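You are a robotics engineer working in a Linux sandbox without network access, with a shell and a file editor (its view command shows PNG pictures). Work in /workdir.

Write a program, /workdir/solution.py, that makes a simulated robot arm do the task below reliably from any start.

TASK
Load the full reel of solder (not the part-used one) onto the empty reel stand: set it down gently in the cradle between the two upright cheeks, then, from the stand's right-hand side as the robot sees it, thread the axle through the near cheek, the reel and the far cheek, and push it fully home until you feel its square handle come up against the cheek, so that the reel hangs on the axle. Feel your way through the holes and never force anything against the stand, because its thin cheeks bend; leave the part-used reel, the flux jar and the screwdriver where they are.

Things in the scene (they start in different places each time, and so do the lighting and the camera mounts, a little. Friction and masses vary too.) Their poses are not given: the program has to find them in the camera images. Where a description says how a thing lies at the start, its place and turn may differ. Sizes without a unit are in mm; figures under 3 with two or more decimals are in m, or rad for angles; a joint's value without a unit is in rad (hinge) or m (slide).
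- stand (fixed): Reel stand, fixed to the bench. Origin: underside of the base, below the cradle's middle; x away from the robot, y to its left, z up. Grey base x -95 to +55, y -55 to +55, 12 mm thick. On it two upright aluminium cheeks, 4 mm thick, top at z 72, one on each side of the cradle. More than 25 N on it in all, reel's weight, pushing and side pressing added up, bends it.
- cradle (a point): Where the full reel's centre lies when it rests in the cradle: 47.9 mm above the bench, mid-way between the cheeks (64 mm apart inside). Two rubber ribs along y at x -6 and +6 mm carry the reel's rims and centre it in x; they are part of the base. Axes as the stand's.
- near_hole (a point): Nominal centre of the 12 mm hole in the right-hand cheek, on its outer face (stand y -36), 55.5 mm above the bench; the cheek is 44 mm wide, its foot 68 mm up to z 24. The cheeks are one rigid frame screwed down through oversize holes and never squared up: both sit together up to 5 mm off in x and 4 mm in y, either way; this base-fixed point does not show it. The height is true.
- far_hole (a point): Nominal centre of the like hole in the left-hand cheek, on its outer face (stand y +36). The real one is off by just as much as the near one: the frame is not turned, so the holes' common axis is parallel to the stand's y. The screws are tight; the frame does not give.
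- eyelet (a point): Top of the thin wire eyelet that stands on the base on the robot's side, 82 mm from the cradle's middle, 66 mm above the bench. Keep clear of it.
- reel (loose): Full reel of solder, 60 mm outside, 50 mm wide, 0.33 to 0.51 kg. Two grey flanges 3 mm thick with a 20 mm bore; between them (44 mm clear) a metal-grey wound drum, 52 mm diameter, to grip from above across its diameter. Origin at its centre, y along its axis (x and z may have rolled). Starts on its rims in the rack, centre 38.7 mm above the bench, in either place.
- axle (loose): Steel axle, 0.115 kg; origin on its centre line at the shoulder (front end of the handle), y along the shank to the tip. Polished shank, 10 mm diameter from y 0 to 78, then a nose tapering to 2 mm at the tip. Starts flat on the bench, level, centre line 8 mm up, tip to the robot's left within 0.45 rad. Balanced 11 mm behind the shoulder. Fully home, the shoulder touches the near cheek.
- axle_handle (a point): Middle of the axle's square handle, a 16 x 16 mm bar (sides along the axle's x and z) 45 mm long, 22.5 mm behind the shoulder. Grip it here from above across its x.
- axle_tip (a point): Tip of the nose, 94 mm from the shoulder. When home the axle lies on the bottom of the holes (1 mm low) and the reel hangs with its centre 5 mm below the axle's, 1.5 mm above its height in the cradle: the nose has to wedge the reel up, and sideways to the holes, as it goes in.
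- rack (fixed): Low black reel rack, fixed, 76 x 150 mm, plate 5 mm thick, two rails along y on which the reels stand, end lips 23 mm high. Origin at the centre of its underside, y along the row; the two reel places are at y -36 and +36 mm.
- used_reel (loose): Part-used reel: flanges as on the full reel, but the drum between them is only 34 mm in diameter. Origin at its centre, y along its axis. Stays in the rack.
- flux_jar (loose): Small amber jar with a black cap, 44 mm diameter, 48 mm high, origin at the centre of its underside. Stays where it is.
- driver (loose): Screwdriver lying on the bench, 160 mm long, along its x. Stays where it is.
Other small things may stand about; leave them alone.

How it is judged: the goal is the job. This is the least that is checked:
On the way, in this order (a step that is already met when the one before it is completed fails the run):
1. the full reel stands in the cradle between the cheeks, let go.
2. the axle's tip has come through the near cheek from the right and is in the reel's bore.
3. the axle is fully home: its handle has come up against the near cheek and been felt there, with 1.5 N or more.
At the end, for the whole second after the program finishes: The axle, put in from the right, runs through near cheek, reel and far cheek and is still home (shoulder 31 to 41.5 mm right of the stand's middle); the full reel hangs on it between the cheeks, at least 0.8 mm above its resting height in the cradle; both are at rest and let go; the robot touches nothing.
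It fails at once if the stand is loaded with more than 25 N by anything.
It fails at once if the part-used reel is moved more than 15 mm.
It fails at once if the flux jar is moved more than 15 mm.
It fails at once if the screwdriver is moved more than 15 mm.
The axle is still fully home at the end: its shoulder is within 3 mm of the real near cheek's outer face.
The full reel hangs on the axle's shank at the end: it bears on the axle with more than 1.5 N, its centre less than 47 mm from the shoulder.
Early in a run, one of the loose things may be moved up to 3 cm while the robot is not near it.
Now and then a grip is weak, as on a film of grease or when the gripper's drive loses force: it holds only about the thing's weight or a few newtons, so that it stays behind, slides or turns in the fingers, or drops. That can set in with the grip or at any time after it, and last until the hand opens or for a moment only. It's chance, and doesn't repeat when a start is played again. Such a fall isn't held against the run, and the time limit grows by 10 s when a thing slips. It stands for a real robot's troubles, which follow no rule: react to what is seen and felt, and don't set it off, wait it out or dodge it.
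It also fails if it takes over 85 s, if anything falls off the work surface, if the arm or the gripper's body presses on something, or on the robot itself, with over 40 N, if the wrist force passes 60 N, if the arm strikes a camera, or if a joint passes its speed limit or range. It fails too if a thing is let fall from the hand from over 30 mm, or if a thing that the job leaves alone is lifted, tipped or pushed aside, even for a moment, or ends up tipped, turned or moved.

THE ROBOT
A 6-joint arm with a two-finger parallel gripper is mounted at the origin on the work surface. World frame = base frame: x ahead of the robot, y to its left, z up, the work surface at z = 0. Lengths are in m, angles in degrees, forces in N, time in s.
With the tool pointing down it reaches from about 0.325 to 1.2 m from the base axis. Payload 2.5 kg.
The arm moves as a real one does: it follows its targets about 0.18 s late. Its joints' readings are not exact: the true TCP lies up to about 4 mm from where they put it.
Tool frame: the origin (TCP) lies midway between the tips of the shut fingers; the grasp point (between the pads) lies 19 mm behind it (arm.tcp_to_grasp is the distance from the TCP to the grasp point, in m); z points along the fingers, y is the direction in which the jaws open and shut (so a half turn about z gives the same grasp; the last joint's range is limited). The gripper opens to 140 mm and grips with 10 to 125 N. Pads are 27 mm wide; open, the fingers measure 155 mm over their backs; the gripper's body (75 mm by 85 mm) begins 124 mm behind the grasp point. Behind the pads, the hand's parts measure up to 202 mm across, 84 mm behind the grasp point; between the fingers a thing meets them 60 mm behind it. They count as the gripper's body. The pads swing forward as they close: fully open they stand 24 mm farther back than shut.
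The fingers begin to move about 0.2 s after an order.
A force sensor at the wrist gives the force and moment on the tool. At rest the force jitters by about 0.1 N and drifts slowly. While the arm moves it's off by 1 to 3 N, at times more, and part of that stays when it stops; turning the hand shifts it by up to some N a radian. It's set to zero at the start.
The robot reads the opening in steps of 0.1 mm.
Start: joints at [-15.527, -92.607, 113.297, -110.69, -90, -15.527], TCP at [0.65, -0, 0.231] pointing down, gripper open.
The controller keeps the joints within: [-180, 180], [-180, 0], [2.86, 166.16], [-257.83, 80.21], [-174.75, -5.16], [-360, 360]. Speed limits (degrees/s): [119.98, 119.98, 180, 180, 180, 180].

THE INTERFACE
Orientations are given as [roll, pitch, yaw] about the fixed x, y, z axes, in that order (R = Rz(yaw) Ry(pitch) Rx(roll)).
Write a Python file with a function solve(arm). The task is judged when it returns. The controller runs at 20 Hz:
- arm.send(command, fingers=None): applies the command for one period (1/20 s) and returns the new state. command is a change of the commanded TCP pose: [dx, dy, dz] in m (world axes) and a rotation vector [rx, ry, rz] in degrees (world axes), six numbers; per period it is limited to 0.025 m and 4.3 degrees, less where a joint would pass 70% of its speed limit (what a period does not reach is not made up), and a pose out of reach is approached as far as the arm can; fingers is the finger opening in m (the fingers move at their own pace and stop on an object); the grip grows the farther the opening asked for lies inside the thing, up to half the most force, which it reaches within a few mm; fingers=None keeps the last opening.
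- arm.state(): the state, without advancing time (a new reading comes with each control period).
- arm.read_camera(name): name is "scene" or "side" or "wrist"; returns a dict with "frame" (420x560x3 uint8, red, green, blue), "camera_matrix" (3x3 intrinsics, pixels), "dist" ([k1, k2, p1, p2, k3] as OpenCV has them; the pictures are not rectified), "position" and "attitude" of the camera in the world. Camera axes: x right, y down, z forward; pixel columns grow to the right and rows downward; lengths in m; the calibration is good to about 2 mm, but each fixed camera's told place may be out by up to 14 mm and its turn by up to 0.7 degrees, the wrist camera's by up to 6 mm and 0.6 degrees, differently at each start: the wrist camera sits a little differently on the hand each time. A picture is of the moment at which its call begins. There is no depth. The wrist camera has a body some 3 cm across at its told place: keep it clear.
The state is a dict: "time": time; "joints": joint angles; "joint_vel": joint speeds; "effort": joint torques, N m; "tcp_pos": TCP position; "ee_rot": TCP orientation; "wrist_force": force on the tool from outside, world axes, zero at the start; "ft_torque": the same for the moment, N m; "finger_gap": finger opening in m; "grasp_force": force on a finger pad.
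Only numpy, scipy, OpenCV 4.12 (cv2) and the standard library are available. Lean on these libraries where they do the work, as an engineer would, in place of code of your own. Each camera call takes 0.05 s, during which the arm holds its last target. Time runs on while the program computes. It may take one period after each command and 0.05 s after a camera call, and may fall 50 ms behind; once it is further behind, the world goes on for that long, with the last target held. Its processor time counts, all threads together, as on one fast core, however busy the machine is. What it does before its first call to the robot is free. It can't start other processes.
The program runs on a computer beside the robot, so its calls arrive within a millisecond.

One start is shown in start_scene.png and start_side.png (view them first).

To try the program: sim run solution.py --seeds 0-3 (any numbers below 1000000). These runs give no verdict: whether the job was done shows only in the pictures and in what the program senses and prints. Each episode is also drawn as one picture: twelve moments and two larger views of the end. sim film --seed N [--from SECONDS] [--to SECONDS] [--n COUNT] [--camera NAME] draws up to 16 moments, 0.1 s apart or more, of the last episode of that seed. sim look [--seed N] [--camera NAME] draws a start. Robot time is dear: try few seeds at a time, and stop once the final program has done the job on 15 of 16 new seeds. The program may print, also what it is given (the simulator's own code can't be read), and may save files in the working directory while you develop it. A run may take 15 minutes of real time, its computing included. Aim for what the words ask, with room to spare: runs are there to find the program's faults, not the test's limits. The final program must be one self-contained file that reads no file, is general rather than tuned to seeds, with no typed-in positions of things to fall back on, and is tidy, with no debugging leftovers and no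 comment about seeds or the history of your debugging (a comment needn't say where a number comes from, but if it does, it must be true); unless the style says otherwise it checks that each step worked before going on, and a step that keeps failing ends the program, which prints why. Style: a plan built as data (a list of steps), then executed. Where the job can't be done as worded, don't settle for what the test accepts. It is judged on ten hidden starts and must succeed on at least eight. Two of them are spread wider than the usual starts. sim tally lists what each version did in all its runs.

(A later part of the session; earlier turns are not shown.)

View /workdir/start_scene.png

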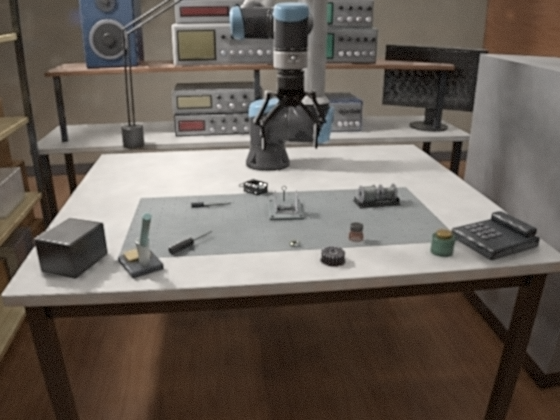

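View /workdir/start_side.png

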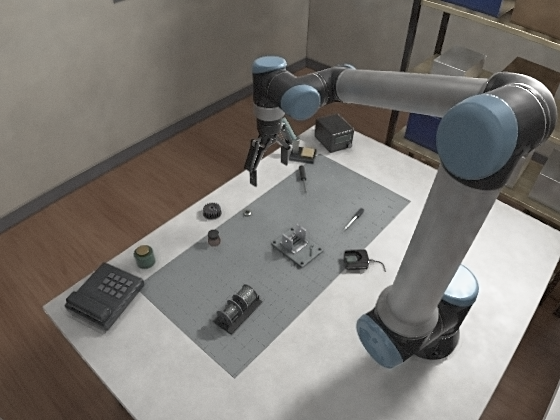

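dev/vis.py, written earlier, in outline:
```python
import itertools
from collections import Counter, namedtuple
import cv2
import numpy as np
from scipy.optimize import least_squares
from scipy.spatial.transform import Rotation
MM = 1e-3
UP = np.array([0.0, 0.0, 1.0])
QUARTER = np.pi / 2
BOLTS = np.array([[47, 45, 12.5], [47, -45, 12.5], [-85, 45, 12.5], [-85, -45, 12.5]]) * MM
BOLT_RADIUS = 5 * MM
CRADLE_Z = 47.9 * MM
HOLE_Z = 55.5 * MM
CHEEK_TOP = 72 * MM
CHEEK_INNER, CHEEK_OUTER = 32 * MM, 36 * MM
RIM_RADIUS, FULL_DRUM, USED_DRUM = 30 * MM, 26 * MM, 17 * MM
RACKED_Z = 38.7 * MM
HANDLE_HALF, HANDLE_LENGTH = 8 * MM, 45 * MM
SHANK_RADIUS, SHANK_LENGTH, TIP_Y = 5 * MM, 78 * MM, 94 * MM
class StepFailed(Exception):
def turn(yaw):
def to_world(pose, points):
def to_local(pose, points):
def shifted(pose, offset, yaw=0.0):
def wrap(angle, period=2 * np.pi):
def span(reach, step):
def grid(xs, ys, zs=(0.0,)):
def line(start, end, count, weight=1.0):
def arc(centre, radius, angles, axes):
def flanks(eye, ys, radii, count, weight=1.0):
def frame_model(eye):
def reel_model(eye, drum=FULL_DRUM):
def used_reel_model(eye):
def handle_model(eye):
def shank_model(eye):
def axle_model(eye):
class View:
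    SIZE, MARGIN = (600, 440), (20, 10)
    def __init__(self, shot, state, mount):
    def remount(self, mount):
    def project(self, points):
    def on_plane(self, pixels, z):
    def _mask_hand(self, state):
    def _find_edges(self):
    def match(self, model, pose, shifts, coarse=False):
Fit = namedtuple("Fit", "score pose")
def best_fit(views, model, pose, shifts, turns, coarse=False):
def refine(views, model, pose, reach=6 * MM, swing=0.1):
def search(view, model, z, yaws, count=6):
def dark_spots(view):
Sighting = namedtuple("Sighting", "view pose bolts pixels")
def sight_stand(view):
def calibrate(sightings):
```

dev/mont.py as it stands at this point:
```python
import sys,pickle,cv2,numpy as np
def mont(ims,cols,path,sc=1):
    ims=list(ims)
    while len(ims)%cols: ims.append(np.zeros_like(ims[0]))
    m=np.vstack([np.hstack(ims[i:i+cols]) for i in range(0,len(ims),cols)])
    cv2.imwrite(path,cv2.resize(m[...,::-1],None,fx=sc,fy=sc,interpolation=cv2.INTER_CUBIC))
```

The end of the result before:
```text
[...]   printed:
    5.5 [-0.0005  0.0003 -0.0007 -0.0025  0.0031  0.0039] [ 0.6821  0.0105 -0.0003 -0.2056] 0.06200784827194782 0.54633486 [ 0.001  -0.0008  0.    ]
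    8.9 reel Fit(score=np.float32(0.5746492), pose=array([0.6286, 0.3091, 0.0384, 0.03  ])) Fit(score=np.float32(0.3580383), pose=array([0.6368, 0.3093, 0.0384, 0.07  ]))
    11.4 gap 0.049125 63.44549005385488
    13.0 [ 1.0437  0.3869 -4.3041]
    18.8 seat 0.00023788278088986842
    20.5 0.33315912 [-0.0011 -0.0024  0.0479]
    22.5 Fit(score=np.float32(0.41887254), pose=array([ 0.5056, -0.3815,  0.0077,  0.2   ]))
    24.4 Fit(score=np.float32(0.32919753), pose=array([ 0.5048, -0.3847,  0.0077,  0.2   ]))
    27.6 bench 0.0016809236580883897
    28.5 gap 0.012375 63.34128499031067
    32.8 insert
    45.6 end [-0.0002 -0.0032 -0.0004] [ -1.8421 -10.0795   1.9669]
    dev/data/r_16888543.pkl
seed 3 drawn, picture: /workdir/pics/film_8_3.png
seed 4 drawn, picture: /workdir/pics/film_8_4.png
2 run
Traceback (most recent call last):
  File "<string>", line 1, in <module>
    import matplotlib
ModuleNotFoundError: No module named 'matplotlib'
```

```bash
cd /workdir/dev; cat > lg.py <<'E'
import sys,pickle,numpy as np
from vis import turn
np.set_printoptions(precision=2,suppress=True,linewidth=170,floatmode='fixed',sign=' ')
L,S=pickle.load(open(sys.argv[1],'rb')); a,b,k=map(float,sys.argv[2:5])
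L=[l for l in L if a<=l[2]['time']<=b]; s=L[0][2]; p0=s['tcp_pos']; R=turn(np.radians(s['ee_rot'][2]-90)); f0=s['wrist_force'];t0=s['ft_torque'];c=np.zeros(3)
for i,(d,_,s) in enumerate(L):
    c+=d[:3]
    if i%k==0: print('%.2f'%s['time'],c@R*1e3,(s['tcp_pos']-p0)@R*1e3,'F',(s['wrist_force']-f0)@R,'Tcm',(s['ft_torque']-t0)@R*100,'%.1f %.0f'%(s['finger_gap']*1e3,s['grasp_force']))
E
cat > sh.py <<'E'
import sys,pickle,cv2
from mont import mont
ims=[]
for f in sys.argv[4:]:
    for c in pickle.load(open(f,'rb'))[1][int(sys.argv[2]):int(sys.argv[3])]:
        im=c['frame'].copy(); cv2.putText(im,'%.1f'%c['state']['time'],(5,25),0,.8,(255,255,0),2); ims.append(im)
mont(ims,4,sys.argv[1],.85)
E
python3 lg.py data/r_16888573.pkl 17.3 18.9 2; echo; python3 lg.py data/r_16888573.pkl 26.8 28.6 2; echo; python3 lg.py data/r_16888573.pkl 32.3 49 6; echo;  python3 lg.py data/r_16888543.pkl 32.7 44.6 6;python3 lg.py data/r_16888543.pkl 32.7 46 1 | tail -28;  python3 sh.py m0.png 5 99 data/r_16888573.pkl
```

View /workdir/dev/m0.png

View /workdir/pics/film_8_3.png

```text
17.32 [ 0.00  0.00  0.00] [ 0.00  0.00  0.00] F [ 0.00  0.00  0.00] Tcm [ 0.00  0.00  0.00] 48.9 62
17.42 [ 0.00  0.00  0.00] [-0.00  0.01 -0.00] F [-0.04 -0.12  0.23] Tcm [-0.50  1.27 -0.34] 48.9 62
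17.52 [ 0.00  0.00  0.00] [-0.00  0.01 -0.01] F [-0.14  0.02  0.08] Tcm [ 0.55  1.38  0.40] 48.9 62
17.62 [ 0.00  0.00 -0.20] [-0.01  0.00 -0.01] F [-0.22 -0.13  0.21] Tcm [ 0.12  0.97  0.14] 48.9 62
17.72 [ 0.00  0.00 -0.60] [ 0.01 -0.00 -0.11] F [-0.48  0.07  0.30] Tcm [ 0.92  1.58 -0.66] 48.9 62
17.82 [ 0.00  0.00 -1.00] [ 0.01 -0.01 -0.38] F [-0.15  0.13  0.30] Tcm [-0.11  1.01 -0.19] 48.9 62
17.92 [ 0.00  0.00 -1.40] [ 0.00  0.00 -0.74] F [ 0.06  0.17  0.18] Tcm [ 0.78  1.39 -0.80] 48.9 62
18.02 [ 0.00  0.00 -1.80] [ 0.01  0.00 -1.12] F [-0.26 -0.31  0.33] Tcm [ 0.48  0.93 -0.14] 48.9 62
18.12 [ 0.00  0.00 -2.20] [-0.00 -0.00 -1.51] F [-0.31 -0.29  0.35] Tcm [ 0.30  1.62 -1.13] 48.9 62
18.22 [ 0.00  0.00 -2.60] [ 0.00  0.00 -1.91] F [ 0.39 -0.49  0.44] Tcm [-0.40  0.34 -1.24] 48.9 62
18.32 [ 0.00  0.00 -3.00] [ 0.02 -0.00 -2.29] F [ 0.29 -0.10  1.28] Tcm [ 0.85  1.25 -0.54] 48.9 62
18.42 [ 0.00  0.00 -3.40] [ 0.11 -0.02 -2.61] F [-0.68  0.05  3.97] Tcm [11.21 27.41 -1.78] 48.9 62
18.52 [ 0.00  0.00 -2.85] [ 0.20 -0.05 -2.78] F [-1.56  0.13  6.35] Tcm [20.19 63.81 -0.14] 49.0 63
18.62 [ 0.00  0.00 -2.85] [ 0.21 -0.04 -2.72] F [-1.07  0.35  5.24] Tcm [17.89 53.10 -1.96] 49.0 63
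18.72 [ 0.00  0.00 -2.85] [ 0.19 -0.03 -2.69] F [-1.02  0.07  4.76] Tcm [14.86 45.40 -0.39] 49.0 63
18.82 [ 0.00  0.00 -2.85] [ 0.18 -0.04 -2.67] F [-0.86  0.01  4.15] Tcm [14.89 41.48 -0.64] 49.0 63

26.84 [ 0.00  0.00 -0.25] [ 0.00  0.00  0.00] F [ 0.00  0.00  0.00] Tcm [ 0.00  0.00  0.00] 40.0 0
26.94 [ 0.00  0.00 -0.75] [ 0.00  0.01 -0.47] F [ 0.33  0.13 -0.05] Tcm [ 0.38 -0.62  0.15] 40.0 0
27.04 [ 0.00  0.00 -1.25] [ 0.01  0.01 -0.96] F [ 0.20 -0.11 -0.12] Tcm [ 1.97 -0.07  0.70] 40.0 0
27.14 [ 0.00  0.00 -1.75] [ 0.01  0.00 -1.46] F [ 0.17 -0.01 -0.32] Tcm [-0.65  0.59 -0.16] 40.0 0
27.24 [ 0.00  0.00 -2.25] [ 0.00  0.01 -1.97] F [ 0.06 -0.10 -0.13] Tcm [-0.18 -0.03 -0.06] 40.0 0
27.34 [ 0.00  0.00 -2.75] [ 0.00  0.00 -2.47] F [ 0.04 -0.11 -0.23] Tcm [ 0.57 -0.53 -0.29] 40.0 0
27.44 [ 0.00  0.00 -3.25] [ 0.01  0.01 -2.96] F [ 0.05 -0.16 -0.32] Tcm [ 1.20  0.03 -1.04] 40.0 0
27.54 [ 0.00  0.00 -3.75] [ 0.04 -0.02 -3.43] F [-1.29  2.16  4.89] Tcm [ 77.33  27.07   4.70] 40.0 3
27.64 [ 0.00  0.00 -2.59] [ 0.15 -0.05 -3.47] F [-3.68  4.46 10.31] Tcm [ 153.28  100.41    9.14] 40.0 5
27.74 [ 0.00  0.00 -1.23] [ 0.03 -0.01 -3.28] F [ 0.10 -0.15 -0.56] Tcm [ 0.31  1.00  0.46] 40.0 0
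27.84 [ 0.00  0.00 -0.35] [-0.02  0.04 -2.56] F [-0.09 -0.10 -0.31] Tcm [-0.62  0.77  0.03] 40.0 0
27.94 [ 0.00  0.00 -0.35] [ 0.01 -0.00 -1.65] F [ 0.02 -0.27 -0.25] Tcm [ 0.72  0.94 -1.12] 40.0 0
28.04 [ 0.00  0.00 -0.35] [ 0.02 -0.03 -1.18] F [-0.24  0.01 -0.06] Tcm [-0.31  0.72  0.49] 40.0 0
28.14 [ 0.00  0.00 -0.35] [ 0.02 -0.00 -1.02] F [ 0.23 -0.31 -0.29] Tcm [ 0.48  0.10 -0.05] 40.0 0
28.24 [ 0.00  0.00 -0.35] [ 0.01  0.01 -0.96] F [-0.12 -0.10 -0.24] Tcm [-0.09  1.14  0.25] 40.0 0
28.34 [ 0.00  0.00 -0.35] [ 0.00  0.01 -0.94] F [-0.27 -0.07 -0.15] Tcm [ 0.08 -0.07 -0.45] 17.6 0
28.44 [ 0.00  0.00 -0.35] [ 0.25 -0.28 -0.61] F [ 0.56 -0.31  3.34] Tcm [ -3.10 -16.51  -0.15] 12.4 63
28.54 [ 0.00  0.00 -0.35] [ 0.25 -0.28 -0.62] F [ 0.82 -0.34  3.18] Tcm [ -3.48 -21.13  -0.89] 12.4 63

32.34 [ 0.00  0.00  0.00] [ 0.00  0.00  0.00] F [ 0.00  0.00  0.00] Tcm [ 0.00  0.00  0.00] 0.0 0
32.64 [-0.00  2.00  0.00] [-0.00  0.77 -0.00] F [ 0.23 -0.23  0.25] Tcm [-0.56  0.03 -0.97] 0.0 0
32.94 [-0.00  4.40  0.00] [ 0.00  3.03 -0.00] F [ 0.05 -0.40  0.37] Tcm [ 0.26 -0.58 -1.90] 0.0 0
33.24 [-0.00  6.80  0.00] [-0.01  5.43 -0.01] F [-0.04  0.11  0.53] Tcm [ 0.20  0.14 -0.33] 0.0 0
33.54 [-0.00  9.20  0.00] [-0.00  7.82 -0.00] F [-0.04 -0.20  0.35] Tcm [-0.19 -0.30 -1.18] 0.0 0
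33.84 [-0.00 11.60  0.00] [-0.00 10.22 -0.00] F [ 0.24  0.38  0.24] Tcm [-0.93 -0.35 -0.72] 0.0 0
34.14 [-0.00 14.00  0.00] [-0.00 12.62 -0.01] F [ 0.22 -0.11  0.08] Tcm [ 1.40  0.26 -0.98] 0.0 0
34.44 [-0.00 16.40  0.00] [ 0.00 15.03 -0.00] F [-0.32 -0.10  0.55] Tcm [ 0.30 -0.92 -1.92] 0.0 0
34.74 [-0.00 18.80  0.00] [ 0.00 17.42 -0.00] F [ 0.17 -0.24  0.05] Tcm [-0.25 -0.12 -1.09] 0.0 0
35.04 [-0.00 21.20  0.00] [-0.00 19.82 -0.00] F [-0.22 -0.02 -0.21] Tcm [-0.68  0.46 -1.17] 0.0 0
35.34 [-0.00 23.60  0.00] [ 0.00 22.22 -0.00] F [-0.04  0.06  0.40] Tcm [ 0.55 -0.41 -2.09] 0.0 0
35.69 [-0.00 26.00  0.00] [ 0.00 24.68 -0.00] F [ 0.14 -0.08  0.66] Tcm [ 0.56  0.33 -1.54] 0.0 0
35.99 [-0.00 28.40  0.00] [-0.00 27.03 -0.00] F [-0.08 -0.29  0.44] Tcm [-1.09 -0.94 -1.33] 0.0 0
36.29 [-0.00 30.80  0.00] [-0.00 29.42 -0.01] F [-0.53 -0.17  0.51] Tcm [-1.09 -0.60 -1.08] 0.0 0
36.59 [-0.00 33.20  0.00] [-0.00 31.82 -0.00] F [-0.29 -0.03  0.31] Tcm [ 0.38 -0.49 -2.23] 0.0 0
36.89 [-0.00 35.60  0.00] [-0.00 34.22 -0.01] F [ 0.14 -0.30  0.53] Tcm [ 0.55  0.06 -0.60] 0.0 0
37.19 [-0.00 38.00  0.00] [  0.00  36.62   0.00] F [ 0.09  0.10  0.21] Tcm [ 0.53 -0.15 -1.39] 0.0 0
37.49 [-0.00 40.40  0.00] [ 0.00 39.03 -0.00] F [ 0.33 -0.09  0.46] Tcm [-0.63 -1.59 -1.05] 0.0 0
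37.79 [-0.00 42.80  0.00] [  0.00  41.42   0.00] F [-0.10 -0.18  0.43] Tcm [-0.18  0.21 -0.23] 0.0 0
38.09 [-0.00 45.20  0.00] [ 0.00 43.82 -0.00] F [ 0.07 -0.21  0.36] Tcm [-0.62 -0.42 -1.80] 0.0 0
38.39 [-0.00 47.60  0.00] [ 0.00 46.22 -0.00] F [-0.10 -0.16  0.15] Tcm [ 0.42 -0.28 -1.84] 0.0 0
38.74 [-0.00 50.00  0.00] [-0.00 48.68 -0.00] F [-0.21 -0.27 -0.04] Tcm [ 0.57 -0.91 -1.41] 0.0 0
39.04 [-0.00 52.40  0.00] [  0.01  51.02   0.00] F [-0.23 -0.35  0.57] Tcm [ 0.10 -0.06 -1.06] 0.0 0
39.34 [-0.00 54.80  0.00] [-0.01 53.42 -0.01] F [ 0.43  0.17  0.49] Tcm [ 0.94  0.39 -2.90] 0.0 0
39.64 [-0.00 57.20  0.00] [-0.01 55.82 -0.01] F [-0.17  0.23  0.71] Tcm [-0.10 -0.43 -1.30] 0.0 0
39.94 [-0.00 59.60  0.00] [  0.01  58.22   0.00] F [-0.36 -0.27  0.37] Tcm [-0.10  1.27 -0.94] 0.0 0
40.24 [-0.00 62.00  0.00] [-0.00 60.63 -0.00] F [-0.20  0.05  0.14] Tcm [-0.56  0.84 -2.16] 0.0 0
40.54 [-0.00 64.40  0.00] [ 0.00 63.02 -0.00] F [-0.38 -0.38  0.66] Tcm [ 0.62  0.45 -1.23] 0.0 0
40.84 [-0.00 66.80  0.00] [-0.00 65.42 -0.01] F [-0.03  0.04  0.73] Tcm [-0.00  0.81 -0.95] 0.0 0
41.14 [-0.00 69.20  0.00] [ 0.00 67.82 -0.00] F [-0.26 -0.16  0.76] Tcm [-0.31  0.08 -1.07] 0.0 0
41.44 [-0.00 71.60  0.00] [-0.01 70.22 -0.00] F [-0.08 -0.38  0.22] Tcm [ 0.09 -0.44 -1.95] 0.0 0
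41.79 [-0.00 74.00  0.00] [-0.00 72.68 -0.00] F [-0.03 -0.25  0.21] Tcm [ 1.06 -0.92 -2.26] 0.0 0
42.09 [-0.00 76.40  0.00] [ 0.00 75.03 -0.00] F [ 0.07 -0.25  0.19] Tcm [-0.06 -0.69 -1.27] 0.0 0
42.39 [-0.00 78.80  0.00] [ 0.00 77.42 -0.00] F [ 0.03  0.15  0.06] Tcm [-0.39 -0.71 -2.27] 0.0 0
42.69 [-0.00 81.20  0.00] [-0.01 79.83 -0.01] F [-0.50  0.21  0.44] Tcm [ 0.69 -0.40 -1.40] 0.0 0
42.99 [-0.00 83.60  0.00] [-0.00 82.22 -0.00] F [-0.39  0.15  0.27] Tcm [-0.65 -1.07 -0.66] 0.0 0
43.29 [-0.00 86.00  0.00] [-0.01 84.63 -0.01] F [ 0.08  0.02  0.61] Tcm [ 1.21  0.49 -2.81] 0.0 0
43.59 [-0.00 88.40  0.00] [  0.00  87.02   0.00] F [-0.00 -0.23  0.46] Tcm [ 0.13 -0.51 -0.95] 0.0 0
43.89 [-0.00 90.80  0.00] [-0.00 89.42 -0.00] F [-0.30  0.08  0.40] Tcm [-0.05  0.36 -1.75] 0.0 0
44.19 [-0.00 93.20  0.00] [-0.01 91.82 -0.01] F [-0.09  0.12  0.35] Tcm [ 0.33 -0.32 -0.71] 0.0 0
44.49 [-0.00 95.00  0.00] [-0.00 94.12 -0.01] F [-0.15 -0.11  0.30] Tcm [-0.06  0.77 -2.22] 0.0 0
44.84 [-0.00 96.20  0.00] [-0.00 95.54 -0.00] F [-0.15 -0.19  0.13] Tcm [-0.65 -0.08 -1.81] 0.0 0
45.14 [-0.00 97.40  0.00] [-0.01 96.71 -0.00] F [ 0.09 -0.03  0.00] Tcm [ 0.27 -0.76 -1.63] 0.0 0
45.44 [-0.00 98.60  0.00] [-0.00 97.92 -0.01] F [ 0.12  0.08 -0.09] Tcm [-0.09 -0.72 -0.83] 0.0 0
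45.74 [-0.00 99.80  0.00] [-0.00 99.12 -0.01] F [-0.36  0.15  0.24] Tcm [ 0.45  0.56 -1.86] 0.0 0
46.04 [ -0.00 101.00   0.00] [ -0.01 100.32  -0.00] F [-0.07 -0.11  0.41] Tcm [ 0.35 -0.71 -1.65] 0.0 0
46.34 [ -0.00 102.20   0.00] [ -0.00 101.51  -0.01] F [-0.31  0.11  0.25] Tcm [ 1.17  0.78 -1.09] 0.0 0
46.64 [ -0.00 103.40   0.00] [ -0.00 102.72  -0.00] F [ 0.01 -0.40  0.20] Tcm [-0.05 -0.21 -1.61] 0.0 0
46.94 [ -0.00 104.60   0.00] [ -0.00 103.92  -0.01] F [ 0.20 -0.18  0.34] Tcm [-0.25  0.00 -1.71] 0.0 0
47.24 [ -0.00 105.80   0.00] [ -0.01 105.12  -0.01] F [-0.20  0.09  0.23] Tcm [ 0.47  0.41 -2.48] 0.0 0
47.54 [ -0.00 107.00   0.00] [ -0.00 106.32  -0.00] F [ 0.09 -0.13  0.15] Tcm [ 0.27 -0.20 -1.74] 0.0 0
47.89 [ -0.00 108.11   0.00] [   0.01  107.09    0.06] F [-0.06 -7.53 -1.85] Tcm [-259.40    8.31   -1.62] -0.0 4
48.19 [ -0.00 107.79   0.00] [   0.00  107.16    0.08] F [ -0.09 -11.25  -3.19] Tcm [-386.79   10.69   -1.30] -0.0 6
48.54 [ -0.00 107.56   0.00] [ -0.00 107.01   0.05] F [-0.38 -7.69 -1.97] Tcm [-267.97   10.34   -1.69] -0.0 4
48.84 [ -0.00 107.56   0.00] [ -0.32 107.00  -0.10] F [-3.85 -8.21 -0.24] Tcm [-276.75  134.84  -11.21] 39.8 4

32.70 [ 0.00  0.00  0.00] [ 0.00  0.00  0.00] F [ 0.00  0.00  0.00] Tcm [ 0.00  0.00  0.00] 12.4 63
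33.00 [-0.00  2.00  0.00] [-0.00  0.77 -0.01] F [-0.23 -0.36 -0.05] Tcm [-1.87  0.75 -0.34] 12.4 63
33.30 [-0.00  4.40  0.00] [-0.00  3.02 -0.00] F [ 0.20 -0.14  0.42] Tcm [-2.01  0.59  0.25] 12.4 63
33.60 [-0.00  6.80  0.00] [ 0.00  5.42  0.00] F [-0.25 -0.26  0.02] Tcm [-1.96 -0.63 -0.33] 12.4 63
33.90 [-0.00  9.20  0.00] [-0.00  7.82 -0.01] F [ 0.34  0.09  0.23] Tcm [-1.00 -0.39 -0.25] 12.4 63
34.20 [-0.00 11.60  0.00] [  0.01  10.22   0.01] F [ 0.09 -0.19  0.19] Tcm [-1.49 -0.81  0.15] 12.4 63
34.50 [-0.00 14.00  0.00] [  0.00  12.62   0.00] F [ 0.11 -0.18  0.19] Tcm [-0.82  1.00  0.51] 12.4 63
34.80 [-0.00 16.40  0.00] [  0.03  14.98   0.04] F [-0.64 -0.59  1.10] Tcm [-15.87  17.80   5.67] 12.4 63
35.10 [-0.00 18.80  0.00] [  0.06  17.37   0.10] F [-0.72 -0.65  2.35] Tcm [-4.83 34.81 10.21] 12.4 63
35.40 [-0.00 21.20  0.00] [  0.04  19.71   0.10] F [-1.49 -1.76  2.26] Tcm [-35.09  47.33  13.79] 12.4 63
35.70 [-0.00 23.60  0.00] [  0.05  22.06   0.12] F [-1.50 -2.24  2.39] Tcm [-50.49  51.74  14.36] 12.4 63
36.05 [-0.00 26.00  0.00] [  0.06  24.51   0.12] F [-1.56 -2.11  2.51] Tcm [-51.72  53.08  14.04] 12.4 63
36.35 [-0.00 28.40  0.00] [  0.05  26.86   0.11] F [-1.33 -1.77  2.95] Tcm [-43.13  55.77  15.14] 12.4 63
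36.65 [-0.00 30.80  0.00] [  0.04  29.27   0.10] F [-1.27 -1.93  3.00] Tcm [-47.43  55.37  15.13] 12.4 63
36.95 [-0.00 33.20  0.00] [  0.05  31.66   0.11] F [-1.55 -1.98  2.80] Tcm [-46.22  58.09  14.59] 12.4 63
37.25 [-0.00 35.60  0.00] [  0.04  34.07   0.11] F [-1.73 -2.26  2.50] Tcm [-46.94  57.66  14.52] 12.4 63
37.55 [-0.00 38.00  0.00] [  0.05  36.46   0.12] F [-1.48 -2.01  2.59] Tcm [-47.70  60.00  14.11] 12.4 63
37.85 [-0.00 40.40  0.00] [  0.04  38.86   0.11] F [-1.33 -2.31  2.84] Tcm [-48.54  61.37  14.01] 12.4 63
38.15 [-0.00 42.80  0.00] [  0.04  41.26   0.11] F [-1.85 -2.32  3.02] Tcm [-50.93  61.49  14.29] 12.4 63
38.45 [-0.00 45.20  0.00] [  0.05  43.67   0.12] F [-1.62 -2.40  3.26] Tcm [-52.02  63.06  14.40] 12.4 63
38.75 [-0.00 47.60  0.00] [  0.05  46.06   0.12] F [-1.98 -1.83  2.71] Tcm [-51.28  64.68  13.22] 12.4 63
39.10 [-0.00 50.00  0.00] [  0.04  48.52   0.13] F [-1.38 -2.14  3.01] Tcm [-53.22  65.74  13.83] 12.4 63
39.40 [-0.00 52.40  0.00] [  0.05  50.84   0.13] F [-1.98 -2.27  3.42] Tcm [-54.05  67.67  14.21] 12.4 63
39.70 [-0.00 54.80  0.00] [  0.05  53.25   0.14] F [-1.61 -2.13  3.56] Tcm [-55.28  67.96  13.98] 12.4 63
40.00 [-0.00 57.20  0.00] [  0.05  55.64   0.14] F [-2.22 -2.06  3.36] Tcm [-59.27  72.00  13.52] 12.4 63
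40.30 [-0.01 59.60  0.00] [  0.04  58.02   0.13] F [-2.20 -2.69  3.67] Tcm [-66.61  74.85  14.99] 12.4 63
40.60 [-0.01 62.00  0.00] [  0.04  60.42   0.14] F [-2.07 -2.74  3.87] Tcm [-73.91  78.81  14.09] 12.4 63
40.90 [-0.01 64.40  0.01] [  0.04  62.79   0.15] F [-1.91 -2.83  3.88] Tcm [-79.60  82.48  13.98] 12.4 63
41.20 [-0.03 66.80  0.01] [  0.02  65.19   0.16] F [-2.64 -2.89  3.89] Tcm [-84.59  85.70  13.83] 12.4 63
41.50 [-0.05 69.20  0.02] [  0.01  67.57   0.16] F [-2.22 -2.91  3.47] Tcm [-86.29  82.51  14.61] 12.4 63
41.80 [-0.06 71.60  0.03] [  0.00  69.94   0.18] F [-1.96 -3.58  4.00] Tcm [-105.60   87.88   14.06] 12.4 63
42.15 [-0.08 74.00  0.07] [-0.01 72.40  0.20] F [-2.47 -3.49  3.89] Tcm [-107.60   85.57   13.06] 12.4 63
42.45 [-0.10 76.40  0.09] [-0.04 74.74  0.23] F [-2.02 -3.22  3.75] Tcm [-109.29   78.93   11.65] 12.4 63
42.75 [-0.10 78.80  0.10] [-0.05 77.15  0.23] F [-1.82 -3.24  3.74] Tcm [-104.91   76.83   12.34] 12.4 63
43.05 [-0.11 81.13  0.10] [-0.07 79.42  0.24] F [-2.26 -4.40  3.89] Tcm [-169.11   94.24   14.09] 12.4 63
43.35 [-0.14 83.08  0.11] [-0.08 81.51  0.25] F [-2.77 -5.59  3.54] Tcm [-182.79   98.75   11.96] 12.4 63
43.65 [-0.16 85.24  0.11] [-0.12 83.60  0.23] F [-1.85 -4.67  2.75] Tcm [-155.21   66.25    9.55] 12.4 63
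43.95 [-0.16 87.36  0.11] [-0.14 85.82  0.18] F [-0.88 -3.48  1.87] Tcm [-111.37   48.46   10.38] 12.4 63
44.25 [-0.16 89.76  0.11] [-0.15 88.11  0.18] F [-1.21 -3.55  1.18] Tcm [-104.35   44.18    8.80] 12.4 63
44.55 [-0.16 92.16  0.11] [-0.14 90.50  0.17] F [-1.07 -3.53  1.91] Tcm [-106.35   44.74    9.71] 12.4 63
44.55 [-0.16 92.16  0.11] [-0.14 90.50  0.17] F [-1.07 -3.53  1.91] Tcm [-106.35   44.74    9.71] 12.4 63
44.60 [-0.16 92.56  0.11] [-0.14 90.90  0.18] F [-1.01 -3.59  2.14] Tcm [-106.16   43.19    8.46] 12.4 63
44.65 [-0.16 92.96  0.11] [-0.14 91.31  0.17] F [-0.84 -3.66  2.00] Tcm [-105.82   44.21    9.25] 12.4 63
44.70 [-0.16 93.36  0.11] [-0.13 91.70  0.18] F [-1.23 -3.66  1.76] Tcm [-105.42   44.02    8.12] 12.4 63
44.75 [-0.16 93.76  0.11] [-0.14 92.10  0.18] F [-1.25 -3.47  2.01] Tcm [-105.21   45.64    8.57] 12.4 63
44.80 [-0.16 94.16  0.11] [-0.13 92.50  0.19] F [-1.24 -3.61  1.69] Tcm [-106.44   44.49    9.16] 12.4 63
44.85 [-0.16 94.36  0.11] [-0.14 92.90  0.17] F [-1.53 -3.51  1.71] Tcm [-106.58   44.85    8.58] 12.4 63
44.90 [-0.16 94.56  0.11] [-0.14 93.27  0.18] F [-1.27 -3.45  1.75] Tcm [-104.54   45.39    9.63] 12.4 63
45.00 [-0.16 94.76  0.11] [-0.15 93.85  0.17] F [-1.51 -3.44  1.69] Tcm [-104.62   44.63    8.70] 12.4 63
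45.05 [-0.16 94.96  0.11] [-0.15 94.04  0.17] F [-1.47 -3.55  1.90] Tcm [-104.34   45.46    9.45] 12.4 63
45.10 [-0.16 95.16  0.11] [-0.14 94.19  0.17] F [-1.64 -5.15  2.06] Tcm [-168.73   53.87    9.93] 12.4 63
45.15 [-0.16 95.31  0.11] [-0.13 94.24  0.19] F [-1.83 -7.06  1.94] Tcm [-227.96   59.82   11.19] 12.4 63
45.20 [-0.16 95.39  0.11] [-0.13 94.29  0.19] F [-2.19 -8.85  1.87] Tcm [-284.76   68.85   12.53] 12.4 63
45.25 [-0.16 95.40  0.11] [-0.13 94.33  0.20] F [ -2.30 -10.21   1.79] Tcm [-330.46   75.05   15.47] 12.4 63
45.30 [-0.16 95.35  0.11] [-0.13 94.36  0.20] F [ -2.14 -11.00   2.02] Tcm [-361.98   79.31   16.76] 12.4 63
45.35 [-0.16 95.27  0.11] [-0.14 94.37  0.21] F [ -2.50 -11.64   1.93] Tcm [-376.67   80.89   15.05] 12.4 63
45.40 [-0.17 95.17  0.11] [-0.14 94.37  0.20] F [ -2.10 -11.67   2.08] Tcm [-377.54   82.10   15.83] 12.4 63
45.45 [-0.17 95.06  0.11] [-0.14 94.36  0.20] F [ -2.08 -11.07   1.98] Tcm [-366.91   79.28   15.38] 12.4 63
45.50 [-0.17 94.98  0.11] [-0.14 94.30  0.21] F [ -2.03 -10.65   2.05] Tcm [-354.83   76.86   15.57] 12.4 63
45.55 [-0.17 94.92  0.11] [-0.12 94.23  0.20] F [ -1.91 -10.83   1.77] Tcm [-345.86   74.32   15.62] 12.4 63
45.60 [-0.17 94.84  0.11] [-0.12 94.23  0.21] F [ -2.03 -10.11   1.83] Tcm [-326.73   69.65   14.60] 12.4 63
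45.65 [-0.17 94.80  0.11] [-0.13 94.21  0.20] F [-1.87 -9.38  1.59] Tcm [-305.97   65.03   12.60] 12.4 63
45.75 [-0.17 94.80  0.11] [-0.13 94.19  0.20] F [-1.71 -8.45  1.45] Tcm [-274.05   61.05   12.42] 12.4 63
45.80 [-0.17 94.80  0.11] [-0.13 94.18  0.20] F [-1.66 -8.56  1.68] Tcm [-266.01   59.13   11.24] 12.4 63
45.85 [-0.17 94.80  0.11] [-0.14 94.17  0.19] F [-1.55 -8.43  1.85] Tcm [-261.53   58.82   11.16] 12.4 63
45.90 [-0.17 94.80  0.11] [-0.13 94.18  0.20] F [-1.79 -8.01  1.59] Tcm [-257.63   58.19   10.77] 12.4 63
45.95 [-0.17 94.80  0.11] [-0.16 94.45  0.14] F [-0.25  0.32  1.14] Tcm [ 8.52  2.75  0.31] 22.2 0
46.00 [-0.17 94.80  0.11] [-0.10 94.69  0.17] F [-0.18  0.04  1.07] Tcm [ 1.91  0.25 -0.78] 34.8 0
```

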